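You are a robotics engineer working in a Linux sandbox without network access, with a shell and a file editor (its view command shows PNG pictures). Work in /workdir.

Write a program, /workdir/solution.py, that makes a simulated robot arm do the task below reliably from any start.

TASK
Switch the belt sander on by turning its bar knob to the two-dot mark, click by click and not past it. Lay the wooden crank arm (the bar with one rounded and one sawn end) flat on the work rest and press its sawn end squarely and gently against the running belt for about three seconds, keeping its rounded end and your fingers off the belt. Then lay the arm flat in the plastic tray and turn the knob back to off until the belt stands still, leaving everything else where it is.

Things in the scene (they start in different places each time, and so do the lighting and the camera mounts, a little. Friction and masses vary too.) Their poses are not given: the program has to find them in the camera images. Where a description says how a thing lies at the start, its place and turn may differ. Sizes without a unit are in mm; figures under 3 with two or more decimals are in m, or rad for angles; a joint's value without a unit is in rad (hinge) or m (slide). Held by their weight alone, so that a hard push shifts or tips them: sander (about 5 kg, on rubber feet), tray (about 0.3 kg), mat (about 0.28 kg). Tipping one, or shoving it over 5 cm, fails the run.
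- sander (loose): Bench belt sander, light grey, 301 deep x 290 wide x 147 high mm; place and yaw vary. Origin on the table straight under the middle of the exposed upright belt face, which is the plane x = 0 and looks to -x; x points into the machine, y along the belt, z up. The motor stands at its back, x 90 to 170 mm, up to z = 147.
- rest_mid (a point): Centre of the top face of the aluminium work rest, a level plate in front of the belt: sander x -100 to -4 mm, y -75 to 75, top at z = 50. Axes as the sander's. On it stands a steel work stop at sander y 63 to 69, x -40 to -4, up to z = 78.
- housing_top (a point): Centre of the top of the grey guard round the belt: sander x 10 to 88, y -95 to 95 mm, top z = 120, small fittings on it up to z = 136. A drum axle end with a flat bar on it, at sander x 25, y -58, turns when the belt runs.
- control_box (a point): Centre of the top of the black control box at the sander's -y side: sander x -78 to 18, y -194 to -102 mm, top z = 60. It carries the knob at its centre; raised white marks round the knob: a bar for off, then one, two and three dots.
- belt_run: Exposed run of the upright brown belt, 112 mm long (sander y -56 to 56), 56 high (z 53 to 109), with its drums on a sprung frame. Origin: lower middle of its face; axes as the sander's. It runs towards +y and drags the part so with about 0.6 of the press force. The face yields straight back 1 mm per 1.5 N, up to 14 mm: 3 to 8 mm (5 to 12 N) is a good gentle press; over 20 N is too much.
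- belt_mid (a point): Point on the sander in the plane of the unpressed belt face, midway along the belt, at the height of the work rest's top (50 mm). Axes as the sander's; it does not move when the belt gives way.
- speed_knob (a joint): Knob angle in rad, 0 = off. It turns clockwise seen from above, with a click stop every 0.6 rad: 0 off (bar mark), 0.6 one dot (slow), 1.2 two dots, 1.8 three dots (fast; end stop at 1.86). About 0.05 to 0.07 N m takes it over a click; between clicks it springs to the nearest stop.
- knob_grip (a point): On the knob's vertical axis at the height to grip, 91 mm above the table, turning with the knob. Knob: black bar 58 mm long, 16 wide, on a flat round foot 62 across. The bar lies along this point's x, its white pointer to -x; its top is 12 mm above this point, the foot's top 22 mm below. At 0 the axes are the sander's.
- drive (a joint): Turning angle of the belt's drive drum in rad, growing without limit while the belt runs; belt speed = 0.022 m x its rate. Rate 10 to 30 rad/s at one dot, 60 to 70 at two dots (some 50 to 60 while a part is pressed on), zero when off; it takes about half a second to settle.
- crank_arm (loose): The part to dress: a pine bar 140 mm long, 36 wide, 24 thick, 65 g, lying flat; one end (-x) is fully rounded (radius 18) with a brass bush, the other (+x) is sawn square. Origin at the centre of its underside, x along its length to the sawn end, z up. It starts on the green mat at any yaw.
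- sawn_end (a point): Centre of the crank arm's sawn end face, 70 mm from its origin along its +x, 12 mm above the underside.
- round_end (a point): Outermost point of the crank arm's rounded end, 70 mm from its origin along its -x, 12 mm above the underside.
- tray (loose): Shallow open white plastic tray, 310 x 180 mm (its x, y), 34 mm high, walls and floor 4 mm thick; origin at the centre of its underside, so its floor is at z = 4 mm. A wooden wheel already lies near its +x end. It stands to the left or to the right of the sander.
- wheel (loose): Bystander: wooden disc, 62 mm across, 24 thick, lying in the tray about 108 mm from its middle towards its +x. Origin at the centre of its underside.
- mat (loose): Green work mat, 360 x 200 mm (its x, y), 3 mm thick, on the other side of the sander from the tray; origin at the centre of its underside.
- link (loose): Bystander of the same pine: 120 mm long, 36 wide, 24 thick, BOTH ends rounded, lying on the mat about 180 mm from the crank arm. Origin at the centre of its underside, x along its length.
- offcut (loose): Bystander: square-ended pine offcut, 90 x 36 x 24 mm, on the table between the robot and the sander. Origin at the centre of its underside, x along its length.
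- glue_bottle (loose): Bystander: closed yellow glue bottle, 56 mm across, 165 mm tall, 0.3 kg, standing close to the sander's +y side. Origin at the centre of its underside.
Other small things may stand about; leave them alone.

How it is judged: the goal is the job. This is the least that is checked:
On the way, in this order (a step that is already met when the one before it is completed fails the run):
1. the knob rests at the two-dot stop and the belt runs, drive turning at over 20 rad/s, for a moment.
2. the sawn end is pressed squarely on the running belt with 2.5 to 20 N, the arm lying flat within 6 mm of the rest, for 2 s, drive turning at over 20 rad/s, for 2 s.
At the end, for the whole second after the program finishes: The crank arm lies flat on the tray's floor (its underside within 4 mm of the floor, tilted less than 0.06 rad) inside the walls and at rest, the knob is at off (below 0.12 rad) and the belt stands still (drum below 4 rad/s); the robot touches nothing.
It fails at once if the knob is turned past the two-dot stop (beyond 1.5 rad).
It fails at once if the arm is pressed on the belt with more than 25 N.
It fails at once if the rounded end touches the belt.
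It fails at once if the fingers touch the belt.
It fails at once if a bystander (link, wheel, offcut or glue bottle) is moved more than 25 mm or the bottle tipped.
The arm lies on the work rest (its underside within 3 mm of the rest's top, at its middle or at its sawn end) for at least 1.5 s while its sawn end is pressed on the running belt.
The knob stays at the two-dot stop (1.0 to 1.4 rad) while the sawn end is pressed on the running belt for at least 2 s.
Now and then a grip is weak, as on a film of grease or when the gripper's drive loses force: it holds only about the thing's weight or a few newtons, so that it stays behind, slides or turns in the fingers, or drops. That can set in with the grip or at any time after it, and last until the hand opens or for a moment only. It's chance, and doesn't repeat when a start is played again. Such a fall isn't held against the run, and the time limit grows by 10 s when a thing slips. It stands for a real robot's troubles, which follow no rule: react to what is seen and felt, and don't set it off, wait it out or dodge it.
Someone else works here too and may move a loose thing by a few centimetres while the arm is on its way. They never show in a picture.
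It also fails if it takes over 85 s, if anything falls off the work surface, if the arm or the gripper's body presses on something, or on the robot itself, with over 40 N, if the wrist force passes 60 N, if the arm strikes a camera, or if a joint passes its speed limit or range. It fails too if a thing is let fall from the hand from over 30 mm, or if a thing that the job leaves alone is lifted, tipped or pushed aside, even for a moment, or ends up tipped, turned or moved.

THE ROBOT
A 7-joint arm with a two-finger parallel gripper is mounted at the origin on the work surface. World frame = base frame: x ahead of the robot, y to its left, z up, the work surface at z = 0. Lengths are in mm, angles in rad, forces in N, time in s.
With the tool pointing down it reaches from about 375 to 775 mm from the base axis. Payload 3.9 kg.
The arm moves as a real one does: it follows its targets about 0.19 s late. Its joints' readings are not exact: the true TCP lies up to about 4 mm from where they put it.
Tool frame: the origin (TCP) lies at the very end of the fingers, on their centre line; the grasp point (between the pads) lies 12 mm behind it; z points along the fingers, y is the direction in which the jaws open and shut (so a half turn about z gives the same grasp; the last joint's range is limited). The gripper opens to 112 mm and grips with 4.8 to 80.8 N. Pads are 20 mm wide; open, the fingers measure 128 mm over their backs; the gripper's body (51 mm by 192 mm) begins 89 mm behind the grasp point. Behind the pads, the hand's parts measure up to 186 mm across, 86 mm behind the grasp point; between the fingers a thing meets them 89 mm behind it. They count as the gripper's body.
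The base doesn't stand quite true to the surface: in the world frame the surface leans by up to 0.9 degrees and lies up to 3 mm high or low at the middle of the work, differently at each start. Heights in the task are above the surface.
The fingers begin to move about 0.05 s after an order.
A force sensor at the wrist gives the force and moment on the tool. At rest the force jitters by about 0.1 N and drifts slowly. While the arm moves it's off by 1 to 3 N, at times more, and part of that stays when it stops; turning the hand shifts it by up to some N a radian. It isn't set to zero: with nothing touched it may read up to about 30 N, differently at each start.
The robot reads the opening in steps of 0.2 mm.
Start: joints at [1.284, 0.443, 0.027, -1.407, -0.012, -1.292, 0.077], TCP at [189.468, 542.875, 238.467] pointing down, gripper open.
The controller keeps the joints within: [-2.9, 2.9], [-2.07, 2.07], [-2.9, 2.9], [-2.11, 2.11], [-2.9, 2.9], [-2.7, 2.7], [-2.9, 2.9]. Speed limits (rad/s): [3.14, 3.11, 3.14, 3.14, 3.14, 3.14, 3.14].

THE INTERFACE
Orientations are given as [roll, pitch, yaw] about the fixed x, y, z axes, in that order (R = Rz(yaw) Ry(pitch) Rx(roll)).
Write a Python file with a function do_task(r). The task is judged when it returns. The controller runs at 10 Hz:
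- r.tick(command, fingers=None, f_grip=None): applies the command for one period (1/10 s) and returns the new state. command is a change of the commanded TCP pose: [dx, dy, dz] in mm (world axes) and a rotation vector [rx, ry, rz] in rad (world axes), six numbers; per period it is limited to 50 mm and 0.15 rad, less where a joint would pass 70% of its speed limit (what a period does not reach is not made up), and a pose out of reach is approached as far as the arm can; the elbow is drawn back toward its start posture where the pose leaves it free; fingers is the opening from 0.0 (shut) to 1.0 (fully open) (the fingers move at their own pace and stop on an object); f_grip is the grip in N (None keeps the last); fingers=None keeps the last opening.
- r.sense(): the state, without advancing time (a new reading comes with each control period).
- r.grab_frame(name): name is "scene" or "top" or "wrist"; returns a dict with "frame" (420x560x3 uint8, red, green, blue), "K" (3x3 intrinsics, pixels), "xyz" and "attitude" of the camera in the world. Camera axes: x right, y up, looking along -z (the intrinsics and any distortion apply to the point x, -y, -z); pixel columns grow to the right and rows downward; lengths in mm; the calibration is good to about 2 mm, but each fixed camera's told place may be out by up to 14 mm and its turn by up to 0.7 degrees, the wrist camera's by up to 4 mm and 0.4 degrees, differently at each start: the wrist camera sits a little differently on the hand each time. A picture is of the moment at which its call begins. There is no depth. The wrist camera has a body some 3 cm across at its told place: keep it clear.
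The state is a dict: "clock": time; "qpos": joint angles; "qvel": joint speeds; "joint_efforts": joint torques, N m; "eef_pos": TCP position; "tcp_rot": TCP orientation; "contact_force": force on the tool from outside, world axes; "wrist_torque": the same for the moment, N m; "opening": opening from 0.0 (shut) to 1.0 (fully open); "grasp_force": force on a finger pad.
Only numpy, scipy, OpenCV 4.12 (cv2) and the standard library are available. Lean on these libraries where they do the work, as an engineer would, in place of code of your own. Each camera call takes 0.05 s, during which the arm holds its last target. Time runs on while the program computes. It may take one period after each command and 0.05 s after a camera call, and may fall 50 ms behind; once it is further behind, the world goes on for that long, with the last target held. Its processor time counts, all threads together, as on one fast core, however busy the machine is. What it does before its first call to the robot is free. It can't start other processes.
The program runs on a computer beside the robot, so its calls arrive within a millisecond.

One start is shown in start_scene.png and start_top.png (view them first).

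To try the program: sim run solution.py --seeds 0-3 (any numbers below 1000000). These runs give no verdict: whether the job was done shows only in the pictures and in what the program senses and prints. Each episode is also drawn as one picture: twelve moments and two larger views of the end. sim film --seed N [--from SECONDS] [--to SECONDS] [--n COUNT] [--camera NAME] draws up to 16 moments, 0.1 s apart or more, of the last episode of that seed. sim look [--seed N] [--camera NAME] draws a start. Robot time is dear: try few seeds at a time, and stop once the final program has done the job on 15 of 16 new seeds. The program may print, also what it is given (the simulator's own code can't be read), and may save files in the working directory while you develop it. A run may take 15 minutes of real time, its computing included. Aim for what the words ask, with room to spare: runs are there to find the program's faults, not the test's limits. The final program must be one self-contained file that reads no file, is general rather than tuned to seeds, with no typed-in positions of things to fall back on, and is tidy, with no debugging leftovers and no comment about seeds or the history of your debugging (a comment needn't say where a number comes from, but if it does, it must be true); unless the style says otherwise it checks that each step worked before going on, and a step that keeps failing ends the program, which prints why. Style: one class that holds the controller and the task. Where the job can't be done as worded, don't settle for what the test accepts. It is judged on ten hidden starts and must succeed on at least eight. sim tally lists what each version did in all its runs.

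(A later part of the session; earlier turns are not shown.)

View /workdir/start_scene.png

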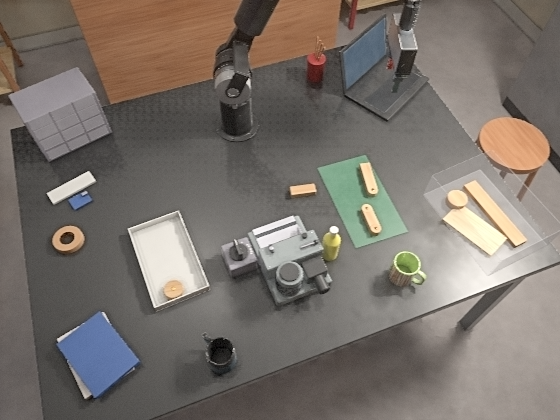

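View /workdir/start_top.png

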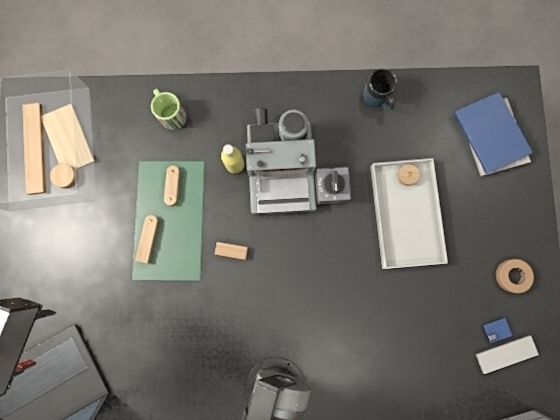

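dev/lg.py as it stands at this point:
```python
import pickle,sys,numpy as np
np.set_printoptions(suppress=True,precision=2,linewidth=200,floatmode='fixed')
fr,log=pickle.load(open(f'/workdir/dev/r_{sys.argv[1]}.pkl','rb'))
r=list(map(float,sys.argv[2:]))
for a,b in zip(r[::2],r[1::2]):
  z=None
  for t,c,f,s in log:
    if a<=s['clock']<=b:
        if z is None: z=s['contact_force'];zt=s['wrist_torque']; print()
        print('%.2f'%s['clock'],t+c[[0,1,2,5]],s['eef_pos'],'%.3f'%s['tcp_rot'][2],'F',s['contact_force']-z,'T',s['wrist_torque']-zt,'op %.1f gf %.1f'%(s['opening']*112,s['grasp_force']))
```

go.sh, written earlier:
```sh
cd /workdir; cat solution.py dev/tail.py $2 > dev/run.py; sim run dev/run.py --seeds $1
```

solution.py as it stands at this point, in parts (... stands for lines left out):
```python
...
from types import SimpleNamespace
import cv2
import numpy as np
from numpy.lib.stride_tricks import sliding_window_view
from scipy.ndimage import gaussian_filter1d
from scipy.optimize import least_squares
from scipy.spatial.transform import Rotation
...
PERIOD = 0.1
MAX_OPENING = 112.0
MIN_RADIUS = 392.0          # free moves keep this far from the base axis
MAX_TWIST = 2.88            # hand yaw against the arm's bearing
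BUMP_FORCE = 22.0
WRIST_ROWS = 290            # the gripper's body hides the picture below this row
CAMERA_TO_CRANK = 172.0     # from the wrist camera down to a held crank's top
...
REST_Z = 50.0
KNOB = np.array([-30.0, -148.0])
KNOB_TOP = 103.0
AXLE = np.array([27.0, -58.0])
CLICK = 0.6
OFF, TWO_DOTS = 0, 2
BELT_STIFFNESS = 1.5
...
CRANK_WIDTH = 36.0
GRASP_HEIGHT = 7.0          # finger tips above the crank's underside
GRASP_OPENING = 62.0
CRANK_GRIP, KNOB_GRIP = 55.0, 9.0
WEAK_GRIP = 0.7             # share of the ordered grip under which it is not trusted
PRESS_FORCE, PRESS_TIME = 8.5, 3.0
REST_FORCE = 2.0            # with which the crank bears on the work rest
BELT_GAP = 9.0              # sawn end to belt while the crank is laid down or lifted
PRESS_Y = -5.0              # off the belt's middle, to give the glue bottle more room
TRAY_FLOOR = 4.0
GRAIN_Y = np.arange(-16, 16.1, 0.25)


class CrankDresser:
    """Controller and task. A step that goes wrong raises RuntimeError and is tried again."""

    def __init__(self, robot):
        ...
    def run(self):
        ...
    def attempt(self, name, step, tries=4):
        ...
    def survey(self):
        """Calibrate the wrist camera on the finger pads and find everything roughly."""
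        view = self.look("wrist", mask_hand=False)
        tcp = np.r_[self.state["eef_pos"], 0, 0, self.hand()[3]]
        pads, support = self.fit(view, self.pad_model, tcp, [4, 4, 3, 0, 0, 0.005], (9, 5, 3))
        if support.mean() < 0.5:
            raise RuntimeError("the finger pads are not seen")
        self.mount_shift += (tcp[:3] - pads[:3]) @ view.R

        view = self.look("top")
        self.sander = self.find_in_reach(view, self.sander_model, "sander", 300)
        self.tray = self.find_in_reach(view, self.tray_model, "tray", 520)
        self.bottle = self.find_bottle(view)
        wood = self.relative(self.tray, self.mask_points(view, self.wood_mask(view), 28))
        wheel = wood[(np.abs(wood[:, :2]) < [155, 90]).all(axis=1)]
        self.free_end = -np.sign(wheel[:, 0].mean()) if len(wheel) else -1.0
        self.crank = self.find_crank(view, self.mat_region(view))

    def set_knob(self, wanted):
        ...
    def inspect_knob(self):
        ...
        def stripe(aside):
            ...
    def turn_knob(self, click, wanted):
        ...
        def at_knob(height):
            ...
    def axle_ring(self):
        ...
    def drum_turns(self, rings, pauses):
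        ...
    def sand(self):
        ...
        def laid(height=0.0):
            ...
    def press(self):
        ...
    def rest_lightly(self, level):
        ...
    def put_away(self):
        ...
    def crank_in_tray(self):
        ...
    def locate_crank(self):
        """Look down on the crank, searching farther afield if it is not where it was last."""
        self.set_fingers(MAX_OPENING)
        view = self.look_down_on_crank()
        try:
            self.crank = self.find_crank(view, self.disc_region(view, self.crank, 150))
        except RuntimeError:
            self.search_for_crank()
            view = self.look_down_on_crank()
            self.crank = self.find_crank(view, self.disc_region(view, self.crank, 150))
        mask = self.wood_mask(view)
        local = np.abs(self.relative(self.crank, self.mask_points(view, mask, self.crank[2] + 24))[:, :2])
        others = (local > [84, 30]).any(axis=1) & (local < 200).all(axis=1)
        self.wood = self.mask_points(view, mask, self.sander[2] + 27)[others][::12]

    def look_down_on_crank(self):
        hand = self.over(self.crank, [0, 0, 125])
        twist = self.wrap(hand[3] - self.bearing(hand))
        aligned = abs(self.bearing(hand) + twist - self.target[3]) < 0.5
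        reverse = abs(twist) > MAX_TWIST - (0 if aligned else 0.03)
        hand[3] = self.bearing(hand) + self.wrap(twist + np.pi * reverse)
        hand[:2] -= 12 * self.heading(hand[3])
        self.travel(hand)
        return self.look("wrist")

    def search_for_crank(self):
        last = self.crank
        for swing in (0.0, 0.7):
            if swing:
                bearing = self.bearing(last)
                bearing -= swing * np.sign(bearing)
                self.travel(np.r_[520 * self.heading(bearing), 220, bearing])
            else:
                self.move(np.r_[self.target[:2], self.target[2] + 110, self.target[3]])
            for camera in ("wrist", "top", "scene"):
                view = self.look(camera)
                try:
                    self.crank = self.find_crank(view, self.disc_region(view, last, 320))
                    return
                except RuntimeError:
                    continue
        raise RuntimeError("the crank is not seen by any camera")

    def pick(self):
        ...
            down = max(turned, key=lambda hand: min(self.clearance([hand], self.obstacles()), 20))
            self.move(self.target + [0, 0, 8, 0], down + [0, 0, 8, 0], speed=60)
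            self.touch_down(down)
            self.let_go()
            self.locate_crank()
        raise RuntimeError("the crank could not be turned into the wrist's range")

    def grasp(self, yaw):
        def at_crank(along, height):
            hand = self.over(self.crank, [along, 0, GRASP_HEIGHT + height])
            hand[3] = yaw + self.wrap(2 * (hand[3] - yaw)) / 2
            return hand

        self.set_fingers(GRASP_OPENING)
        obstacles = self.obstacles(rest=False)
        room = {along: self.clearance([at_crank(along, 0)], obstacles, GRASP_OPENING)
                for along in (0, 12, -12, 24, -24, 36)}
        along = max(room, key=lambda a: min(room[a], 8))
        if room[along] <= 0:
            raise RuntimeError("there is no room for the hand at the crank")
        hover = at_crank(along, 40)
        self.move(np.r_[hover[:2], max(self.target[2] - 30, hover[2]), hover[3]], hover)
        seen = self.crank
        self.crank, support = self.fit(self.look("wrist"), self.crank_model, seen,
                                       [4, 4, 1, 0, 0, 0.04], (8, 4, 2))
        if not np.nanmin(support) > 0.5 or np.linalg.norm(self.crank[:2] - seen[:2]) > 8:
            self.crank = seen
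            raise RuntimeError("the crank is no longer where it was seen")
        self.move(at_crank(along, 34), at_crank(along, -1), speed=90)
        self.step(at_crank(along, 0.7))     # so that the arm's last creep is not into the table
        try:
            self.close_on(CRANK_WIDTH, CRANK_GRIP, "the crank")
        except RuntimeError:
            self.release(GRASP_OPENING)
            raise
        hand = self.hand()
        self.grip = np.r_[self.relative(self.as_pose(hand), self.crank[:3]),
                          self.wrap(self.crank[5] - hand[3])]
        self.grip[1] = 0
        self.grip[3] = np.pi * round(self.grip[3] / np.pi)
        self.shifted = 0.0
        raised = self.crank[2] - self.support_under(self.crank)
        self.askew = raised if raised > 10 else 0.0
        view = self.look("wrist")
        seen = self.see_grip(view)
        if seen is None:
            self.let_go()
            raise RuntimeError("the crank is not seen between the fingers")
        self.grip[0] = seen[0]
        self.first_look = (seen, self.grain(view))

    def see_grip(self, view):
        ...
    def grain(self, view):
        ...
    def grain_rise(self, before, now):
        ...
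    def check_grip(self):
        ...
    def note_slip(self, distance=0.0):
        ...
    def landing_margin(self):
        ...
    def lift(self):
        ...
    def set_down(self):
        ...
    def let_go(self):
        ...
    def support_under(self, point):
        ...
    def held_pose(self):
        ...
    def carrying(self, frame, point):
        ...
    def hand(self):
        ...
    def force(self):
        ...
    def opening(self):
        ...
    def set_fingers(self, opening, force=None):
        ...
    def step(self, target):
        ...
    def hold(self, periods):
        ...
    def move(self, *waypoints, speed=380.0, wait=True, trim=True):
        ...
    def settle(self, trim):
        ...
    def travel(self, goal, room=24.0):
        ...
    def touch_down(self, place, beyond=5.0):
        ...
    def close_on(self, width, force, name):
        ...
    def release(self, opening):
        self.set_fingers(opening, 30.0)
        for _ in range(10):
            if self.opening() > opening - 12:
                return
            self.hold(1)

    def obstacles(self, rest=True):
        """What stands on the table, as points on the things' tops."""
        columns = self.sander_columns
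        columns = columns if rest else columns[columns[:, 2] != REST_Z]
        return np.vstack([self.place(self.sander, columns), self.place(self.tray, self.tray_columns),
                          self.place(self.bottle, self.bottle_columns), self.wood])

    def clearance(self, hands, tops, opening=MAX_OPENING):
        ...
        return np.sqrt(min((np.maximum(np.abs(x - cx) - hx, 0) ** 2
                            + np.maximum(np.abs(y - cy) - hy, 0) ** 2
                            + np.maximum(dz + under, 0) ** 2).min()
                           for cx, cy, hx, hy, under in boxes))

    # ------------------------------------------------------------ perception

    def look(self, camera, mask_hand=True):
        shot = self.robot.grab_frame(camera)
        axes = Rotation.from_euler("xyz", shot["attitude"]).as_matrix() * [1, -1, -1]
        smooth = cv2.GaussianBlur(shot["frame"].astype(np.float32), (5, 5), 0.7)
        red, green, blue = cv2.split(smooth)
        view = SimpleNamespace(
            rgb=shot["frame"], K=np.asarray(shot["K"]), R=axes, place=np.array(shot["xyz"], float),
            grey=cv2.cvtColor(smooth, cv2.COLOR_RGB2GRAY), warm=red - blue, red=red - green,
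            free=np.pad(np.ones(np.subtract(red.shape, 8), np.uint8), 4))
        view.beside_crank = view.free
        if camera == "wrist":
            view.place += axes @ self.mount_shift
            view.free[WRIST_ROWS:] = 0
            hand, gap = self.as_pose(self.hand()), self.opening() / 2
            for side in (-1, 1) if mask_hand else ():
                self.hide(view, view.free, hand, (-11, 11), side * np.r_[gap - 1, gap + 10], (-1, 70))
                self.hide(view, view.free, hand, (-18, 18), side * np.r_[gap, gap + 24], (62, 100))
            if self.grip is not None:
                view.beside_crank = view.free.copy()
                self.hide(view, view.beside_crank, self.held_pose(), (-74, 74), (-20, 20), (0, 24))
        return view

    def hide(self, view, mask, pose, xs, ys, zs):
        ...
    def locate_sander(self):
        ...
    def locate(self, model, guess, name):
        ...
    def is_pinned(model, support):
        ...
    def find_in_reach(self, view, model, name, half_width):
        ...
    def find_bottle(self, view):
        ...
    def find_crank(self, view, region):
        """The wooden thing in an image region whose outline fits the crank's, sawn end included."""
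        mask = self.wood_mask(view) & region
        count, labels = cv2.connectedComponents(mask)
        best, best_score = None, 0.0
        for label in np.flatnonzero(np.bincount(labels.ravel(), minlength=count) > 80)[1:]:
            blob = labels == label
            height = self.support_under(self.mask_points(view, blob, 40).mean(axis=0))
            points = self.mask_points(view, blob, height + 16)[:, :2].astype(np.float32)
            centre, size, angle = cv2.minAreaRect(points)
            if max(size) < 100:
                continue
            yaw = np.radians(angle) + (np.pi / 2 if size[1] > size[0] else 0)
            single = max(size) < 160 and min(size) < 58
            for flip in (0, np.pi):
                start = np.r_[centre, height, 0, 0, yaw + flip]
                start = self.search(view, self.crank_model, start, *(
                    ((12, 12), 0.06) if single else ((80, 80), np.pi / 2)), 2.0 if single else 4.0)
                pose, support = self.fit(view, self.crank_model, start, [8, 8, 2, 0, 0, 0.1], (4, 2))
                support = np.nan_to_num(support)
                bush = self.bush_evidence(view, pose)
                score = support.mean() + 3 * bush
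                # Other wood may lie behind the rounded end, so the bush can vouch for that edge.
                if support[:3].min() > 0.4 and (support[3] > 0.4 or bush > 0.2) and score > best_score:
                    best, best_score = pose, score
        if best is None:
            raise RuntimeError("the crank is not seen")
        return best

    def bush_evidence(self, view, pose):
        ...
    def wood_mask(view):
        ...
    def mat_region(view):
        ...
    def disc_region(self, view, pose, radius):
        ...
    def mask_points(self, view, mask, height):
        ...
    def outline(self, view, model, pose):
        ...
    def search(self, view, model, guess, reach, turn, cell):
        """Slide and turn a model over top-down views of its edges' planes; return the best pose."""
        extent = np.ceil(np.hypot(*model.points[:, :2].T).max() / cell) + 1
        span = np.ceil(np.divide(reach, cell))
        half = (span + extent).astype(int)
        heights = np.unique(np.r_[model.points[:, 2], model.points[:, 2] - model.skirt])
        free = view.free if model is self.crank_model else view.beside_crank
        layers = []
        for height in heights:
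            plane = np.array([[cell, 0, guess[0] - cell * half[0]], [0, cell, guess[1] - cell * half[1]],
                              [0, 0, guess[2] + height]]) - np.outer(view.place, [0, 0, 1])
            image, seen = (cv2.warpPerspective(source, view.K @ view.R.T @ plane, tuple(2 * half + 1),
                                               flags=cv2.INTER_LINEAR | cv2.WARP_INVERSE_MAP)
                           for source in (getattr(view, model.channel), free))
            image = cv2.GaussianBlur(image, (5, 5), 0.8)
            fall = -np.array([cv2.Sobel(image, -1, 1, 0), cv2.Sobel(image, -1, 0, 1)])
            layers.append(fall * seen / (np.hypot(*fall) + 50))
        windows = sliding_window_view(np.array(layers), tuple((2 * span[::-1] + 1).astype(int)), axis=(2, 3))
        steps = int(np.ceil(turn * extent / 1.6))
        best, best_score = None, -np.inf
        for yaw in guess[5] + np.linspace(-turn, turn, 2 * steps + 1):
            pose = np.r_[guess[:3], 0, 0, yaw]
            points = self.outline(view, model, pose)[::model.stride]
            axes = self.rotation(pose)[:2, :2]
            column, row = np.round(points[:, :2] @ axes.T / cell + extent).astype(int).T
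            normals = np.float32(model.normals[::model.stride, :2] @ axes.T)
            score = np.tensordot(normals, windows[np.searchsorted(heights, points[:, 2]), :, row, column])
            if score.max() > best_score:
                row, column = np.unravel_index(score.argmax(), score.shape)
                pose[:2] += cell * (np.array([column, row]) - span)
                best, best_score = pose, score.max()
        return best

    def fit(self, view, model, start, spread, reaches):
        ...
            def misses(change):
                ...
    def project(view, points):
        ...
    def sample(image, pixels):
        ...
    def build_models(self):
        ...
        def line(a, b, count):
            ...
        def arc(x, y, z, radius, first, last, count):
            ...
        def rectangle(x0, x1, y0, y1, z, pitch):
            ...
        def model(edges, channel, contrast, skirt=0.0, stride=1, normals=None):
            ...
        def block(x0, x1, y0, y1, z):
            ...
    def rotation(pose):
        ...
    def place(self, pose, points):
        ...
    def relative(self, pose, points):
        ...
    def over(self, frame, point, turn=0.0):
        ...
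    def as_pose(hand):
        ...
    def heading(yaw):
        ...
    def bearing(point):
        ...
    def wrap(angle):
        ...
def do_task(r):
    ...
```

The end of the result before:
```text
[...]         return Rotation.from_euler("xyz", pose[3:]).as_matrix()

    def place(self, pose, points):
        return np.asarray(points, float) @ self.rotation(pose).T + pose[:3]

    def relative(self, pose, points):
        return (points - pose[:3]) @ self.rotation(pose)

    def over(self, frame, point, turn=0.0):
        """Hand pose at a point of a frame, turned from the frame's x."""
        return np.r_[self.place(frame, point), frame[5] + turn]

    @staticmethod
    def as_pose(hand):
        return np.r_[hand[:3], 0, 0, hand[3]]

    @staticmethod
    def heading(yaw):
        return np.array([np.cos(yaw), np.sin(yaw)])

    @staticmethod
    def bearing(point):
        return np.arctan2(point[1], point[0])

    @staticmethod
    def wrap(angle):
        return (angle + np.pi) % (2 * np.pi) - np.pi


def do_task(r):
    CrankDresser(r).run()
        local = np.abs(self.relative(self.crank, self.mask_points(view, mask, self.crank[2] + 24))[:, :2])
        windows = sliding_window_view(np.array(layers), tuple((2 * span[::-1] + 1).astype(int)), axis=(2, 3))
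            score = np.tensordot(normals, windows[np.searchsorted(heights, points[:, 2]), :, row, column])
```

```bash
cd /workdir; python3 - <<'E'
s=open('solution.py').read()
def rep(a,b):
    global s
    assert s.count(a)==1,(s.count(a),a)
    s=s.replace(a,b)
rep('''        self.free_end = -np.sign(wheel[:, 0].mean()) if len(wheel) else -1.0
''','''        if len(wheel) < 20:
            raise RuntimeError("the wheel is not seen in the tray")
        self.free_end = -np.sign(wheel[:, 0].mean())
''')
rep('''        local = np.abs(self.relative(self.crank, self.mask_points(view, mask, self.crank[2] + 24))[:, :2])
''','''        level_with_crank = self.mask_points(view, mask, self.crank[2] + 24)
        local = np.abs(self.relative(self.crank, level_with_crank)[:, :2])
''')
rep('''        windows = sliding_window_view(np.array(layers), tuple((2 * span[::-1] + 1).astype(int)), axis=(2, 3))
''','''        window = tuple((2 * span[::-1] + 1).astype(int))
        windows = sliding_window_view(np.array(layers), window, axis=(2, 3))
''')
rep('''            score = np.tensordot(normals, windows[np.searchsorted(heights, points[:, 2]), :, row, column])
''','''            layer = np.searchsorted(heights, points[:, 2])
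            score = np.tensordot(normals, windows[layer, :, row, column])
''')
rep('''            single = max(size) < 160 and min(size) < 58
''','''            alone = max(size) < 160 and min(size) < 58      # else it merges with other wood
            reach, turn, cell = ((12, 12), 0.06, 2.0) if alone else ((80, 80), np.pi / 2, 4.0)
''')
rep('''start, *(
                    ((12, 12), 0.06) if single else ((80, 80), np.pi / 2)), 2.0 if single else 4.0)''','''start, reach, turn, cell)''')
rep('''    def search_for_crank(self):
''','''    def search_for_crank(self):
        """Try every camera from higher up, and then with the arm swung out of their way."""
''')
rep('''    def look_down_on_crank(self):
''','''    def look_down_on_crank(self):
        """Picture from above the crank, with the hand already turned as it will grasp."""
''')
rep('''    def grasp(self, yaw):
''','''    def grasp(self, yaw):
        """Grip the crank across its width, as near its middle as its neighbours allow."""
''')
rep('''    def look(self, camera, mask_hand=True):
''','''    def look(self, camera, mask_hand=True):
        """A picture with its calibration, its channels and masks of what the hand leaves free."""
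''')
rep("GRAIN_Y = np.arange(-16, 16.1, 0.25)","GRAIN_Y = np.arange(-16, 16.1, 0.25)    # where the grain is sampled across the crank")
open('solution.py','w').write(s)
E
(cd dev; python3 t2.py | grep -c bush; python3 t2.py | grep "not seen"); bash dev/go.sh 2; sed -n 318,420p solution.py
```

```text
48
seed 2: ran (63.75 s, 0.1 s of it while the program computed)
  peaks (forces smoothed over 0.04 s; joint_speed as a share of its limit): {'wrist_N': 16.63, 'joint_speed': 0.41}
  printed:
      0.0 s  survey: done
     11.8 s  switch on: done
    Pressed with 7.0 N; the belt dragged with 2.5 N.
     42.0 s  sand: done
     51.9 s  put away: done
     62.4 s  switch off: done
    Job done.
    maxq [1.28 0.69 0.59 1.78 0.4  1.29 2.54] tag 266 end 62.4
seed 2 drawn, picture: /workdir/pics/film_31_2.png
1 run
                bearing -= swing * np.sign(bearing)
                self.travel(np.r_[520 * self.heading(bearing), 220, bearing])
            else:
                self.move(np.r_[self.target[:2], self.target[2] + 110, self.target[3]])
            for camera in ("wrist", "top", "scene"):
                view = self.look(camera)
                try:
                    self.crank = self.find_crank(view, self.disc_region(view, last, 320))
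                    return
                except RuntimeError:
                    continue
        raise RuntimeError("the crank is not seen by any camera")

    def pick(self):
        """Grasp the crank with the hand's x towards its sawn end, turning it first if need be."""
        for _ in range(2):
            twist = self.wrap(self.crank[5] - self.bearing(self.crank))
            if abs(twist) <= MAX_TWIST:
                return self.grasp(self.bearing(self.crank) + twist)
            self.grasp(self.bearing(self.crank) + self.wrap(twist + np.pi))
            turned = [self.target + [0, 0, 0, self.wrap(side * (MAX_TWIST - 0.22) - twist)]
                      for side in (np.sign(twist), -np.sign(twist))]
            down = max(turned, key=lambda hand: min(self.clearance([hand], self.obstacles()), 20))
            self.move(self.target + [0, 0, 8, 0], down + [0, 0, 8, 0], speed=60)
            self.touch_down(down)
            self.let_go()
            self.locate_crank()
        raise RuntimeError("the crank could not be turned into the wrist's range")

    def grasp(self, yaw):
        """Grip the crank across its width, as near its middle as its neighbours allow."""
        def at_crank(along, height):
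            hand = self.over(self.crank, [along, 0, GRASP_HEIGHT + height])
            hand[3] = yaw + self.wrap(2 * (hand[3] - yaw)) / 2
            return hand

        self.set_fingers(GRASP_OPENING)
        obstacles = self.obstacles(rest=False)
        room = {along: self.clearance([at_crank(along, 0)], obstacles, GRASP_OPENING)
                for along in (0, 12, -12, 24, -24, 36)}
        along = max(room, key=lambda a: min(room[a], 8))
        if room[along] <= 0:
            raise RuntimeError("there is no room for the hand at the crank")
        hover = at_crank(along, 40)
        self.move(np.r_[hover[:2], max(self.target[2] - 30, hover[2]), hover[3]], hover)
        seen = self.crank
        self.crank, support = self.fit(self.look("wrist"), self.crank_model, seen,
                                       [4, 4, 1, 0, 0, 0.04], (8, 4, 2))
        if not np.nanmin(support) > 0.5 or np.linalg.norm(self.crank[:2] - seen[:2]) > 8:
            self.crank = seen
            raise RuntimeError("the crank is no longer where it was seen")
        self.move(at_crank(along, 34), at_crank(along, -1), speed=90)
        self.step(at_crank(along, 0.7))     # so that the arm's last creep is not into the table
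        try:
            self.close_on(CRANK_WIDTH, CRANK_GRIP, "the crank")
        except RuntimeError:
            self.release(GRASP_OPENING)
            raise
        hand = self.hand()
        self.grip = np.r_[self.relative(self.as_pose(hand), self.crank[:3]),
                          self.wrap(self.crank[5] - hand[3])]
        self.grip[1] = 0
        self.grip[3] = np.pi * round(self.grip[3] / np.pi)
        self.shifted = 0.0
        raised = self.crank[2] - self.support_under(self.crank)
        self.askew = raised if raised > 10 else 0.0
        view = self.look("wrist")
        seen = self.see_grip(view)
        if seen is None:
            self.let_go()
            raise RuntimeError("the crank is not seen between the fingers")
        self.grip[0] = seen[0]
        self.first_look = (seen, self.grain(view))

    def see_grip(self, view):
        """The held crank's [x, y, z, yaw] from the hand, going by its outline, or None."""
        pose, support = self.fit(view, self.crank_model, self.held_pose(),
                                 [10, 2, 8, 0, 0, 0.05], (16, 8, 3, 2))
        if not np.nanmin(support) > 0.5:
            return None
        hand = self.hand()
        return np.r_[self.relative(self.as_pose(hand), pose[:3]), self.wrap(pose[5] - hand[3])]

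    def grain(self, view):
        """The stripes of the wood across the held crank's top, under the wrist camera."""
        y, x = np.meshgrid(GRAIN_Y, np.arange(40, 62, 0.6))
        top = self.place(self.as_pose(self.hand()), np.dstack([x, y, 0 * x + 24 + self.grip[2]]))
        stripes = np.log(self.sample(view.grey, self.project(view, top)) + 10).mean(axis=0)
        return stripes - gaussian_filter1d(stripes, 6, mode="nearest")

    def grain_rise(self, before, now):
        """How far the crank's top has come towards the camera, from the stretch of its grain."""
        rises, slides = np.arange(-24, 24.1, 0.5), np.arange(-1, 1.05, 0.1)
        inner = np.abs(GRAIN_Y) <= 13
        stretch = 1 / (1 - rises / CAMERA_TO_CRANK)
        trials = np.interp(stretch[:, None, None] * GRAIN_Y[inner] + slides[:, None], GRAIN_Y, now)
        # The stripes are relief, so they invert when the light comes from the other side.
        match = np.abs(trials @ before[inner]) / np.linalg.norm(trials, axis=2)
        return rises[match.max(axis=1).argmax()]

    def check_grip(self):
        """Compare the crank in the fingers with how it was grasped, and follow any slip."""
        view = self.look("wrist")
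```

```bash
cd /workdir; python3 - <<'E'
s=open('solution.py').read()
def rep(a,b):
    global s
    assert s.count(a)==1,(s.count(a),a)
    s=s.replace(a,b)
rep("self.obstacles(rest=False)","self.obstacles()")
rep("min(room[a], 8)","min(room[a], 6)")
rep("def obstacles(self, rest=True)","def obstacles(self)")
rep('''        columns = self.sander_columns
        columns = columns if rest else columns[columns[:, 2] != REST_Z]
        return np.vstack([self.place(self.sander, columns), self.place(self.tray, self.tray_columns),
''','''        return np.vstack([self.place(self.sander, self.sander_columns),
                          self.place(self.tray, self.tray_columns),
''')
open('solution.py','w').write(s)
E
sim run solution.py --seeds 300-307
```

```text
seed 300: ran (52.88 s, 0.08 s of it while the program computed)
  peaks (forces smoothed over 0.04 s; joint_speed as a share of its limit): {'wrist_N': 21.97, 'joint_speed': 0.38}
  printed:
      0.0 s  survey: done
     12.1 s  switch on: done
    Pressed with 7.4 N; the belt dragged with 3.0 N.
     32.2 s  sand: done
     41.1 s  put away: done
     51.5 s  switch off: done
    Job done.
seed 301: ran (50.39 s, 0.09 s of it while the program computed)
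  peaks (forces smoothed over 0.04 s; joint_speed as a share of its limit): {'wrist_N': 22.51, 'joint_speed': 0.38}
  printed:
      0.0 s  survey: done
     12.1 s  switch on: done
    Pressed with 7.8 N; the belt dragged with 4.8 N.
     29.9 s  sand: done
     38.6 s  put away: done
     49.0 s  switch off: done
    Job done.
seed 302: ran (49.6 s, 0.1 s of it while the program computed)
  peaks (forces smoothed over 0.04 s; joint_speed as a share of its limit): {'wrist_N': 16.36, 'joint_speed': 0.38}
  printed:
      0.0 s  survey: done
     11.8 s  switch on: done
    Pressed with 7.7 N; the belt dragged with 3.8 N.
     29.0 s  sand: done
     37.1 s  put away: done
     48.2 s  switch off: done
    Job done.
seed 303: ran (58.44 s, 0.09 s of it while the program computed)
  peaks (forces smoothed over 0.04 s; joint_speed as a share of its limit): {'wrist_N': 29.01, 'joint_speed': 0.38}
  printed:
      0.0 s  survey: done
     12.1 s  switch on: done
     29.4 s  sand: the force rose to 29 N
    Pressed with 8.6 N; the belt dragged with 6.3 N.
     37.9 s  sand: done
     46.6 s  put away: done
     57.1 s  switch off: done
    Job done.
seed 304: ran (60.17 s, 0.07 s of it while the program computed)
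  peaks (forces smoothed over 0.04 s; joint_speed as a share of its limit): {'wrist_N': 17.57, 'joint_speed': 0.39}
  printed:
      0.0 s  survey: done
     11.4 s  switch on: done
     16.5 s  sand: the crank is no longer where it was seen
     18.8 s  sand: the crank is no longer where it was seen
     21.2 s  sand: the crank is no longer where it was seen
    Pressed with 7.9 N; the belt dragged with 5.0 N.
     39.2 s  sand: done
     47.9 s  put away: done
     58.8 s  switch off: done
    Job done.
seed 305: ran (50.45 s, 0.05 s of it while the program computed)
  peaks (forces smoothed over 0.04 s; joint_speed as a share of its limit): {'wrist_N': 18.94, 'joint_speed': 0.39}
  printed:
      0.0 s  survey: done
     11.4 s  switch on: done
    Pressed with 7.8 N; the belt dragged with 5.1 N.
     28.9 s  sand: done
     38.6 s  put away: done
     49.1 s  switch off: done
    Job done.
seed 306: ran (50.98 s, 0.07 s of it while the program computed)
  peaks (forces smoothed over 0.04 s; joint_speed as a share of its limit): {'wrist_N': 16.54, 'joint_speed': 0.52}
  printed:
      0.0 s  survey: done
     11.8 s  switch on: done
    Pressed with 7.6 N; the belt dragged with 3.6 N.
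     30.1 s  sand: done
     39.2 s  put away: done
     49.6 s  switch off: done
    Job done.
seed 307: ran (60.08 s, 0.07 s of it while the program computed)
  peaks (forces smoothed over 0.04 s; joint_speed as a share of its limit): {'wrist_N': 18.62, 'joint_speed': 0.52}
  printed:
      0.0 s  survey: done
     11.6 s  switch on: done
     25.9 s  sand: the crank was not held true, so it was laid down for a new grip
    Pressed with 8.1 N; the belt dragged with 4.5 N.
     38.7 s  sand: done
     48.0 s  put away: done
     58.7 s  switch off: done
    Job done.
seed 300 drawn, picture: /workdir/pics/film_39_300.png
seed 301 drawn, picture: /workdir/pics/film_39_301.png
seed 302 drawn, picture: /workdir/pics/film_39_302.png
seed 303 drawn, picture: /workdir/pics/film_39_303.png
seed 304 drawn, picture: /workdir/pics/film_39_304.png
seed 305 drawn, picture: /workdir/pics/film_39_305.png
seed 306 drawn, picture: /workdir/pics/film_39_306.png
seed 307 drawn, picture: /workdir/pics/film_39_307.png
8 run
```

```bash
cd /workdir; bash dev/go.sh 303-304 | grep -v peaks; bash dev/go.sh 307
```

```text
seed 303: ran (58.5 s, 0.15 s of it while the program computed)
  printed:
      0.0 s  survey: done
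     12.2 s  switch on: done
     29.4 s  sand: the force rose to 28 N
    Pressed with 8.7 N; the belt dragged with 6.2 N.
     38.2 s  sand: done
     46.9 s  put away: done
     57.1 s  switch off: done
    Job done.
    maxq [1.28 0.83 0.54 1.98 0.37 1.29 2.3 ] tag 4123 end 57.15
seed 304: ran (53.7 s)
  printed:
      0.0 s  survey: done
     11.3 s  switch on: done
    Pressed with 7.9 N; the belt dragged with 5.0 N.
     32.4 s  sand: done
     41.4 s  put away: done
     52.4 s  switch off: done
    Job done.
    maxq [1.28 0.73 0.47 2.1  0.3  1.29 2.52] tag 3634 end 52.35
seed 303 drawn, picture: /workdir/pics/film_41_303.png
seed 304 drawn, picture: /workdir/pics/film_41_304.png
2 run
seed 307: ran (64.61 s, 0.06 s of it while the program computed)
  peaks (forces smoothed over 0.04 s; joint_speed as a share of its limit): {'wrist_N': 19.11, 'joint_speed': 0.52}
  printed:
      0.0 s  survey: done
     11.6 s  switch on: done
     25.9 s  sand: the crank was not held true, so it was laid down for a new grip
     29.0 s  sand: the crank is not seen
    Pressed with 7.9 N; the belt dragged with 4.1 N.
     43.5 s  sand: done
     52.8 s  put away: done
     63.3 s  switch off: done
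    Job done.
    maxq [1.28 0.65 0.28 2.04 0.18 1.32 2.52] tag 5430 end 63.2583
seed 307 drawn, picture: /workdir/pics/film_42_307.png
1 run
```

```bash
cd /workdir/dev; python3 lg.py 4123 25.3 29.4; awk '$1+0>12 && $1+0<28' r_4123.txt | grep -v "move None" | cut -c1-130; echo; grep "crank_model" r_3634.txt | sed -n 5,9p; echo; awk '$1+0>12 && $1+0<36' r_5430.txt | grep -v "move None"| cut -c1-130
```

```text

25.30 [532.50 -98.86  57.61  -0.04] [532.69 -98.56  59.64] -0.044 F [0.00 0.00 0.00] T [0.00 0.00 0.00] op 35.5 gf 55.0
25.40 [532.50 -98.86  59.64  -0.04] [532.73 -98.56  59.64] -0.044 F [-0.49  0.50  2.27] T [ 0.03  0.15 -0.00] op 35.5 gf 55.0
25.50 [532.50 -98.86  59.99  -0.04] [532.67 -98.57  59.73] -0.044 F [ 0.37 -0.54 -4.54] T [-0.11 -0.16  0.01] op 35.5 gf 55.0
25.60 [532.50 -98.86  60.00  -0.04] [532.68 -98.55  59.92] -0.044 F [ 1.10 -0.57 -6.35] T [-0.12 -0.30  0.03] op 35.5 gf 55.0
25.70 [532.50 -98.86  59.92  -0.04] [532.76 -98.55  60.20] -0.044 F [ 1.00 -0.84 -6.08] T [-0.12 -0.30  0.02] op 35.5 gf 55.0
25.85 [533.40 -98.90  59.85  -0.04] [532.70 -98.55  60.40] -0.044 F [ 0.89 -0.80 -6.05] T [-0.13 -0.30  0.02] op 35.5 gf 55.0
25.95 [534.30 -98.94  59.79  -0.04] [533.01 -98.60  60.38] -0.044 F [ 1.02 -0.60 -6.25] T [-0.13 -0.32  0.02] op 35.5 gf 55.0
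26.05 [535.19 -98.98  59.71  -0.04] [533.29 -98.59  60.10] -0.044 F [ 0.81 -0.45 -6.19] T [-0.13 -0.31  0.02] op 35.5 gf 55.0
26.15 [536.09 -99.02  59.64  -0.04] [533.55 -98.59  59.75] -0.044 F [ 0.08 -0.50 -4.61] T [-0.08 -0.08 -0.00] op 35.5 gf 55.0
26.25 [536.99 -99.06  59.64  -0.04] [533.57 -98.58  59.59] -0.044 F [-3.30  1.91  8.10] T [0.27 0.68 0.00] op 35.5 gf 55.0
26.35 [537.89 -99.10  60.29  -0.04] [533.62 -98.58  59.61] -0.044 F [-4.56  1.23  4.73] T [ 0.13  0.90 -0.02] op 35.5 gf 55.0
26.45 [538.79 -99.14  60.76  -0.04] [534.84 -98.83  59.75] -0.044 F [ 0.29 -0.60 -5.02] T [-0.16 -0.13  0.01] op 35.5 gf 55.0
26.55 [539.69 -99.18  60.74  -0.04] [537.24 -98.76  60.37] -0.044 F [ 0.17 -0.68 -6.83] T [-0.14 -0.32  0.02] op 35.5 gf 55.0
26.65 [540.59 -99.22  60.64  -0.04] [539.00 -98.82  61.09] -0.044 F [ 0.67 -0.81 -6.81] T [-0.13 -0.32  0.02] op 35.5 gf 55.0
26.75 [541.49 -99.26  60.49  -0.04] [540.09 -98.88  61.62] -0.044 F [ 0.39 -0.95 -6.67] T [-0.13 -0.31  0.03] op 35.5 gf 55.0
26.85 [542.39 -99.30  60.34  -0.04] [541.20 -98.94  62.02] -0.044 F [ 1.28 -0.68 -6.72] T [-0.14 -0.32  0.02] op 35.5 gf 55.0
26.95 [543.29 -99.34  60.19  -0.04] [542.30 -98.99  62.38] -0.044 F [ 1.04 -0.69 -6.54] T [-0.13 -0.32  0.02] op 35.5 gf 55.0
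27.05 [544.19 -99.38  60.04  -0.04] [543.35 -99.02  62.71] -0.044 F [ 0.72 -0.55 -6.51] T [-0.08 -0.26  0.04] op 35.5 gf 55.0
27.15 [545.09 -99.42  59.89  -0.04] [544.07 -98.86  62.94] -0.044 F [-0.52 -0.12 -6.49] T [ 0.04 -0.05  0.06] op 35.5 gf 55.0
27.25 [545.98 -99.46  59.74  -0.04] [544.58 -98.71  62.39] -0.044 F [-1.01  0.58 -6.07] T [0.15 0.11 0.09] op 35.5 gf 55.0
27.35 [546.88 -99.49  59.59  -0.04] [545.02 -98.65  61.36] -0.043 F [-1.73  0.84 -6.50] T [0.24 0.24 0.11] op 35.5 gf 55.0
27.45 [547.73 -99.53  59.44  -0.04] [545.55 -98.63  60.55] -0.043 F [-2.38  1.84 -6.48] T [0.35 0.42 0.13] op 35.5 gf 55.0
27.55 [548.47 -99.56  59.36  -0.04] [546.17 -98.52  60.05] -0.043 F [-3.64  2.48 -6.61] T [0.55 0.63 0.18] op 35.5 gf 55.0
27.65 [549.01 -99.59  59.26  -0.04] [546.68 -98.38  59.78] -0.043 F [-5.16  3.13 -4.10] T [0.65 1.01 0.22] op 35.5 gf 55.0
27.75 [549.33 -99.60  59.29  -0.04] [546.79 -98.36  59.75] -0.043 F [-6.53  3.52 -3.04] T [0.75 1.22 0.23] op 35.5 gf 55.0
27.85 [549.44 -99.61  59.38  -0.04] [546.99 -98.33  59.74] -0.043 F [-7.33  3.49 -2.17] T [0.75 1.35 0.23] op 35.5 gf 55.0
27.95 [549.43 -99.61  59.51  -0.04] [547.01 -98.34  59.71] -0.043 F [-7.93  4.03  0.68] T [0.83 1.56 0.23] op 35.5 gf 55.0
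28.05 [549.32 -99.60  59.78  -0.04] [547.02 -98.31  59.69] -0.043 F [-8.61  4.58  4.64] T [0.91 1.73 0.22] op 35.5 gf 55.0
28.15 [549.11 -99.59  60.25  -0.04] [547.00 -98.38  59.65] -0.043 F [-9.25  5.50  9.20] T [1.00 1.82 0.21] op 35.5 gf 55.0
28.25 [548.80 -99.58  60.94  -0.04] [546.96 -98.36  59.58] -0.043 F [-9.51  5.98 13.88] T [1.07 1.88 0.20] op 35.5 gf 55.0
28.35 [548.44 -99.56  61.74  -0.04] [546.95 -98.35  59.54] -0.043 F [-9.60  6.42 18.32] T [1.14 1.84 0.18] op 35.5 gf 55.0
28.45 [548.44 -99.56  63.24  -0.04] [546.96 -98.31  59.55] -0.043 F [-8.78  5.97 16.56] T [1.07 1.66 0.17] op 35.5 gf 55.0
28.55 [547.25 -99.51  63.57  -0.04] [546.98 -98.35  59.69] -0.043 F [-7.34  4.32  4.47] T [0.86 1.39 0.19] op 35.5 gf 55.0
28.65 [544.85 -99.41  64.23  -0.04] [547.17 -98.29  59.89] -0.042 F [-5.21  3.77 -5.30] T [0.82 0.98 0.27] op 35.5 gf 55.0
28.75 [541.26 -99.25  65.23  -0.04] [546.51 -98.09  60.45] -0.043 F [-2.71  2.44 -5.84] T [0.54 0.51 0.18] op 35.5 gf 55.0
28.85 [537.68 -99.09  66.22  -0.04] [544.25 -98.84  61.61] -0.043 F [ 0.03 -0.20 -6.36] T [-0.02 -0.13  0.04] op 35.5 gf 55.0
28.95 [534.09 -98.93  67.21  -0.04] [541.85 -99.21  63.82] -0.044 F [ 1.23 -0.44 -6.37] T [-0.14 -0.33  0.02] op 35.5 gf 55.0
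29.05 [531.70 -98.83  67.87  -0.04] [538.10 -98.80  65.97] -0.044 F [ 0.88 -0.65 -6.62] T [-0.13 -0.30  0.01] op 35.5 gf 55.0
29.15 [530.50 -98.78  68.20  -0.04] [534.91 -98.49  67.56] -0.045 F [ 0.48 -0.95 -6.86] T [-0.13 -0.30  0.03] op 35.5 gf 55.0
29.25 [530.50 -98.78  68.20  -0.04] [532.68 -98.35  68.51] -0.045 F [ 0.58 -0.40 -7.00] T [-0.11 -0.30  0.02] op 35.5 gf 55.0
29.35 [530.50 -98.78  68.20  -0.04] [531.41 -98.85  68.92] -0.045 F [ 1.21 -0.35 -6.80] T [-0.12 -0.32  0.02] op 35.5 gf 55.0
 12.2   #5 fit sander_model [610.9  -97.43  -1.86] -0.044 [0.3 1.  0.8 1.  1.  0.2 0.5 1.  1.  1.  0.3 0.7 0.6 0.8 1.  1.  1.  1. 
 12.2- 12.2 drum_turns True hand [ 576.05 -229.    166.04   -0.05] gf 0 op 99.9
 15.4   #7 fit crank_model [436.47 195.94   3.2 ] 2.831 [1. 1. 1. 1.]
 15.4   #7 fit crank_model [434.77 196.47   2.73] 5.973 [1.  1.  0.5 0.7]
 16.6   #8 fit crank_model [436.96 195.9    3.42] 2.829 [ 1.  1.  1. nan]
 17.9- 18.4 close_on None hand [437.31 196.41  11.63   2.83] gf 55 op 35.5
 18.4   #9 fit crank_model [437.42 197.14   3.48] 2.826 [ 1.  1.  1. nan]
 18.4- 18.4 see_grip [ 0.11 -0.73 -8.16 -0.  ] hand [437.31 196.41  11.63   2.83] gf 55 op 35.5
 19.2   #10 fit crank_model [437.16 196.94  31.59] 2.824 [ 1.  1.  1. nan]
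 19.2- 19.2 see_grip [ 0.13 -0.73 -8.35 -0.  ] hand [437.06 196.2   39.95   2.83] gf 55 op 35.5
 19.2- 19.2 grain_rise 0.0 hand [437.06 196.2   39.95   2.83] gf 55 op 35.5
 22.5   #11 fit sander_model [612.2  -96.8   -1.39] -0.041 [nan nan nan 0.8 0.9 1.  0.6 1.  1.  0.  0.9 0.4 0.2 0.8 1.  1.  1.  1.
 22.5   #12 fit crank_model [485.72 -96.62  86.68] -0.049 [ 1.  1.  1. nan]
 22.5- 22.5 see_grip [-0.84 -0.64 -8.13 -0.01] hand [486.59 -96.02  94.81  -0.04] gf 55 op 35.5
 22.5- 22.5 grain_rise 2.0 hand [486.59 -96.02  94.81  -0.04] gf 55 op 35.5
 23.9   #13 fit sander_model [611.93 -97.47  -1.6 ] -0.044 [0.  nan 1.  1.  0.9 0.9 0.2 nan 0.  1.  nan 0.2 0.3 0.8 1.  1.  1.  1.
 23.9   #14 fit crank_model [531.92 -98.73  54.4 ] -0.046 [ 1.  1.  1. nan]
 23.9- 23.9 see_grip [-0.51 -0.6  -8.34 -0.01] hand [532.45 -98.15  62.74  -0.04] gf 55 op 35.5
 23.9- 23.9 grain_rise 2.5 hand [532.45 -98.15  62.74  -0.04] gf 55 op 35.5
 23.9- 25.7 touch_down None hand [532.76 -98.55  60.2   -0.04] gf 55 op 35.5
 25.7   #15 fit crank_model [532.16 -99.12  51.39] -0.050 [ 1.  1.  1. nan]
 25.7- 25.7 see_grip [-0.57 -0.6  -8.81 -0.01] hand [532.76 -98.55  60.2   -0.04] gf 55 op 35.5
 25.7- 25.7 grain_rise 2.0 hand [532.76 -98.55  60.2   -0.04] gf 55 op 35.5
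 25.7- 29.4 press RAISED the force rose to 28 N

 15.1   #7 fit crank_model [ 451.46 -351.13    2.3 ] 3.120 [0.8 1.  1.  1. ]
 15.1   #7 fit crank_model [ 449.93 -351.09    1.7 ] 6.265 [1.  1.  0.6 0.6]
 16.4   #8 fit crank_model [ 451.74 -351.1     1.9 ] 3.127 [0.6 0.8 1.  nan]
 18.1   #9 fit crank_model [ 452.47 -350.26   -3.98] -3.155 [0.8 1.  1.  nan]
 19.0   #10 fit crank_model [ 452.3  -350.12   23.68] -3.158 [0.8 1.  1.  nan]

 14.7   #7 fit crank_model [378.91 354.91   6.24] 1.453 [1.  1.  0.3 0.6]
 14.7   #7 fit crank_model [379.29 356.55   8.69] 4.598 [1. 1. 1. 1.]
 15.8   #8 fit crank_model [379.34 356.71   9.32] 4.598 [ 1.  1.  1. nan]
 16.9- 17.4 close_on None hand [379.46 357.18  16.27  -1.69] gf 55 op 35.8
 17.4   #9 fit crank_model [379.07 356.93   9.51] -1.684 [ 1.  1.  1. nan]
 17.4- 17.4 see_grip [ 0.3  -0.35 -6.76  0.  ] hand [379.46 357.18  16.27  -1.69] gf 55 op 35.8
 18.3   #10 fit crank_model [378.63 356.83  37.02] -1.684 [ 1.  1.  1. nan]
 18.3- 18.3 see_grip [ 0.23 -0.47 -7.36  0.  ] hand [379.13 357.01  44.38  -1.69] gf 55 op 35.8
 18.3- 18.3 grain_rise 0.0 hand [379.13 357.01  44.38  -1.69] gf 55 op 35.8
 21.0   #11 fit sander_model [553.46  35.04   0.19] 0.117 [nan nan nan 0.9 0.9 1.  0.3 1.  1.  0.  0.6 0.4 0.3 0.8 1.  1.  0.9 0.9
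 21.0   #12 fit crank_model [428.76  11.36  83.17] 0.117 [ 1.  1.  1. nan]
 21.0- 21.0 see_grip [  0.2   -1.56 -14.09  -0.  ] hand [428.37  12.89  97.26   0.12] gf 55 op 35.8
 21.0- 21.0 grain_rise 4.0 hand [428.37  12.89  97.26   0.12] gf 55 op 35.8
 22.2   #13 fit sander_model [553.62  34.44   0.51] 0.116 [1.  nan 0.  0.9 0.9 0.8 0.6 nan 0.  1.  nan 0.2 0.2 0.  1.  1.  1.  1. 
 22.2   #14 fit crank_model [475.87  20.31  57.84] 0.118 [ 1.  1.  1. nan]
 22.2- 22.2 see_grip [  0.38  -1.94 -14.34   0.  ] hand [475.26  22.2   72.18   0.12] gf 55 op 35.8
 22.2- 22.2 grain_rise 4.5 hand [475.26  22.2   72.18   0.12] gf 55 op 35.8
 22.2- 25.0 touch_down None hand [475.96  22.59  59.31   0.11] gf 55 op 35.8
 25.0   #15 fit crank_model [476.47  20.65  45.24] 0.115 [1.  0.9 1.  nan]
 25.0- 25.0 see_grip [  0.28  -1.98 -14.06   0.  ] hand [475.96  22.59  59.31   0.11] gf 55 op 35.8
 25.0- 25.0 grain_rise 4.5 hand [475.96  22.59  59.31   0.11] gf 55 op 35.8
 26.9   #16 fit crank_model [476.1   21.18  50.43] 0.118 [1.  0.4 1.  0.7]
 26.9   #16 fit crank_model [477.48  20.87  49.17] 3.252 [1.  0.8 0.4 0.6]
 27.8   #17 fit crank_model [476.34  20.78  50.28] 0.116 [1. 1. 1. 1.]
 27.8   #17 fit crank_model [477.54  20.88  49.77] 3.256 [1.  1.  0.6 0.8]
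 29.0   #18 fit crank_model [475.99  21.37  50.88] 0.111 [1.  0.3 1.  0.8]
 29.0   #18 fit crank_model [477.51  21.37  49.76] 3.256 [0.3 1.  0.4 0.8]
 29.7   #19 fit crank_model [476.07  21.38  50.97] 0.112 [1.  0.2 1.  0.9]
 29.7   #19 fit crank_model [477.67  21.27  49.78] 3.255 [0.2 1.  0.5 0.5]
 30.9   #20 fit crank_model [476.57  20.65  50.26] 0.114 [1. 1. 1. 1.]
 30.9   #20 fit crank_model [477.48  20.65  49.82] 3.260 [1.  1.  0.8 0.8]
 32.0   #21 fit crank_model [475.98  21.25  50.55] 0.112 [1.  0.4 1.  0.8]
 32.0   #21 fit crank_model [477.51  21.28  49.47] 3.254 [0.4 1.  0.2 0.8]
 33.0   #22 fit crank_model [475.85  21.75  51.03] 0.116 [1.  0.8 1.  nan]
 34.1- 34.6 close_on None hand [475.74  22.35  57.93   0.12] gf 55 op 35.8
 34.6   #23 fit crank_model [475.48  22.22  52.43] 0.112 [ 1.  1.  1. nan]
 34.6- 34.6 see_grip [-0.27 -0.09 -5.5  -0.  ] hand [475.74  22.35  57.93   0.12] gf 55 op 35.8
 34.6   #24 fit sander_model [553.71  34.85   1.18] 0.116 [nan nan 0.  1.  1.  0.8 0.7 nan 0.  0.9 nan 0.1 0.3 nan 1.  1.  1.  1. 
 34.6   #25 fit crank_model [475.04  22.    52.93] 0.114 [ 1.  1.  1. nan]
 34.6- 34.6 see_grip [-0.74 -0.26 -4.99 -0.  ] hand [475.74  22.35  57.93   0.12] gf 55 op 35.8
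 34.6- 34.6 grain_rise -0.5 hand [475.74  22.35  57.93   0.12] gf 55 op 35.8
 35.4   #26 fit sander_model [553.57  34.42   0.33] 0.116 [1.  nan 0.  0.9 0.9 0.8 0.3 nan 0.  1.  nan 0.2 0.3 0.  1.  1.  1.  1. 
 35.4   #27 fit crank_model [475.76  20.81  60.07] 0.113 [ 1.  1.  1. nan]
 35.4- 35.4 see_grip [-0.23 -0.33 -6.24 -0.  ] hand [475.95  21.16  66.31   0.12] gf 55 op 35.8
 35.4- 35.4 grain_rise -0.5 hand [475.95  21.16  66.31   0.12] gf 55 op 35.8
 35.4- 37.6 touch_down None hand [476.3   20.42  57.83   0.12] gf 55 op 35.8
```

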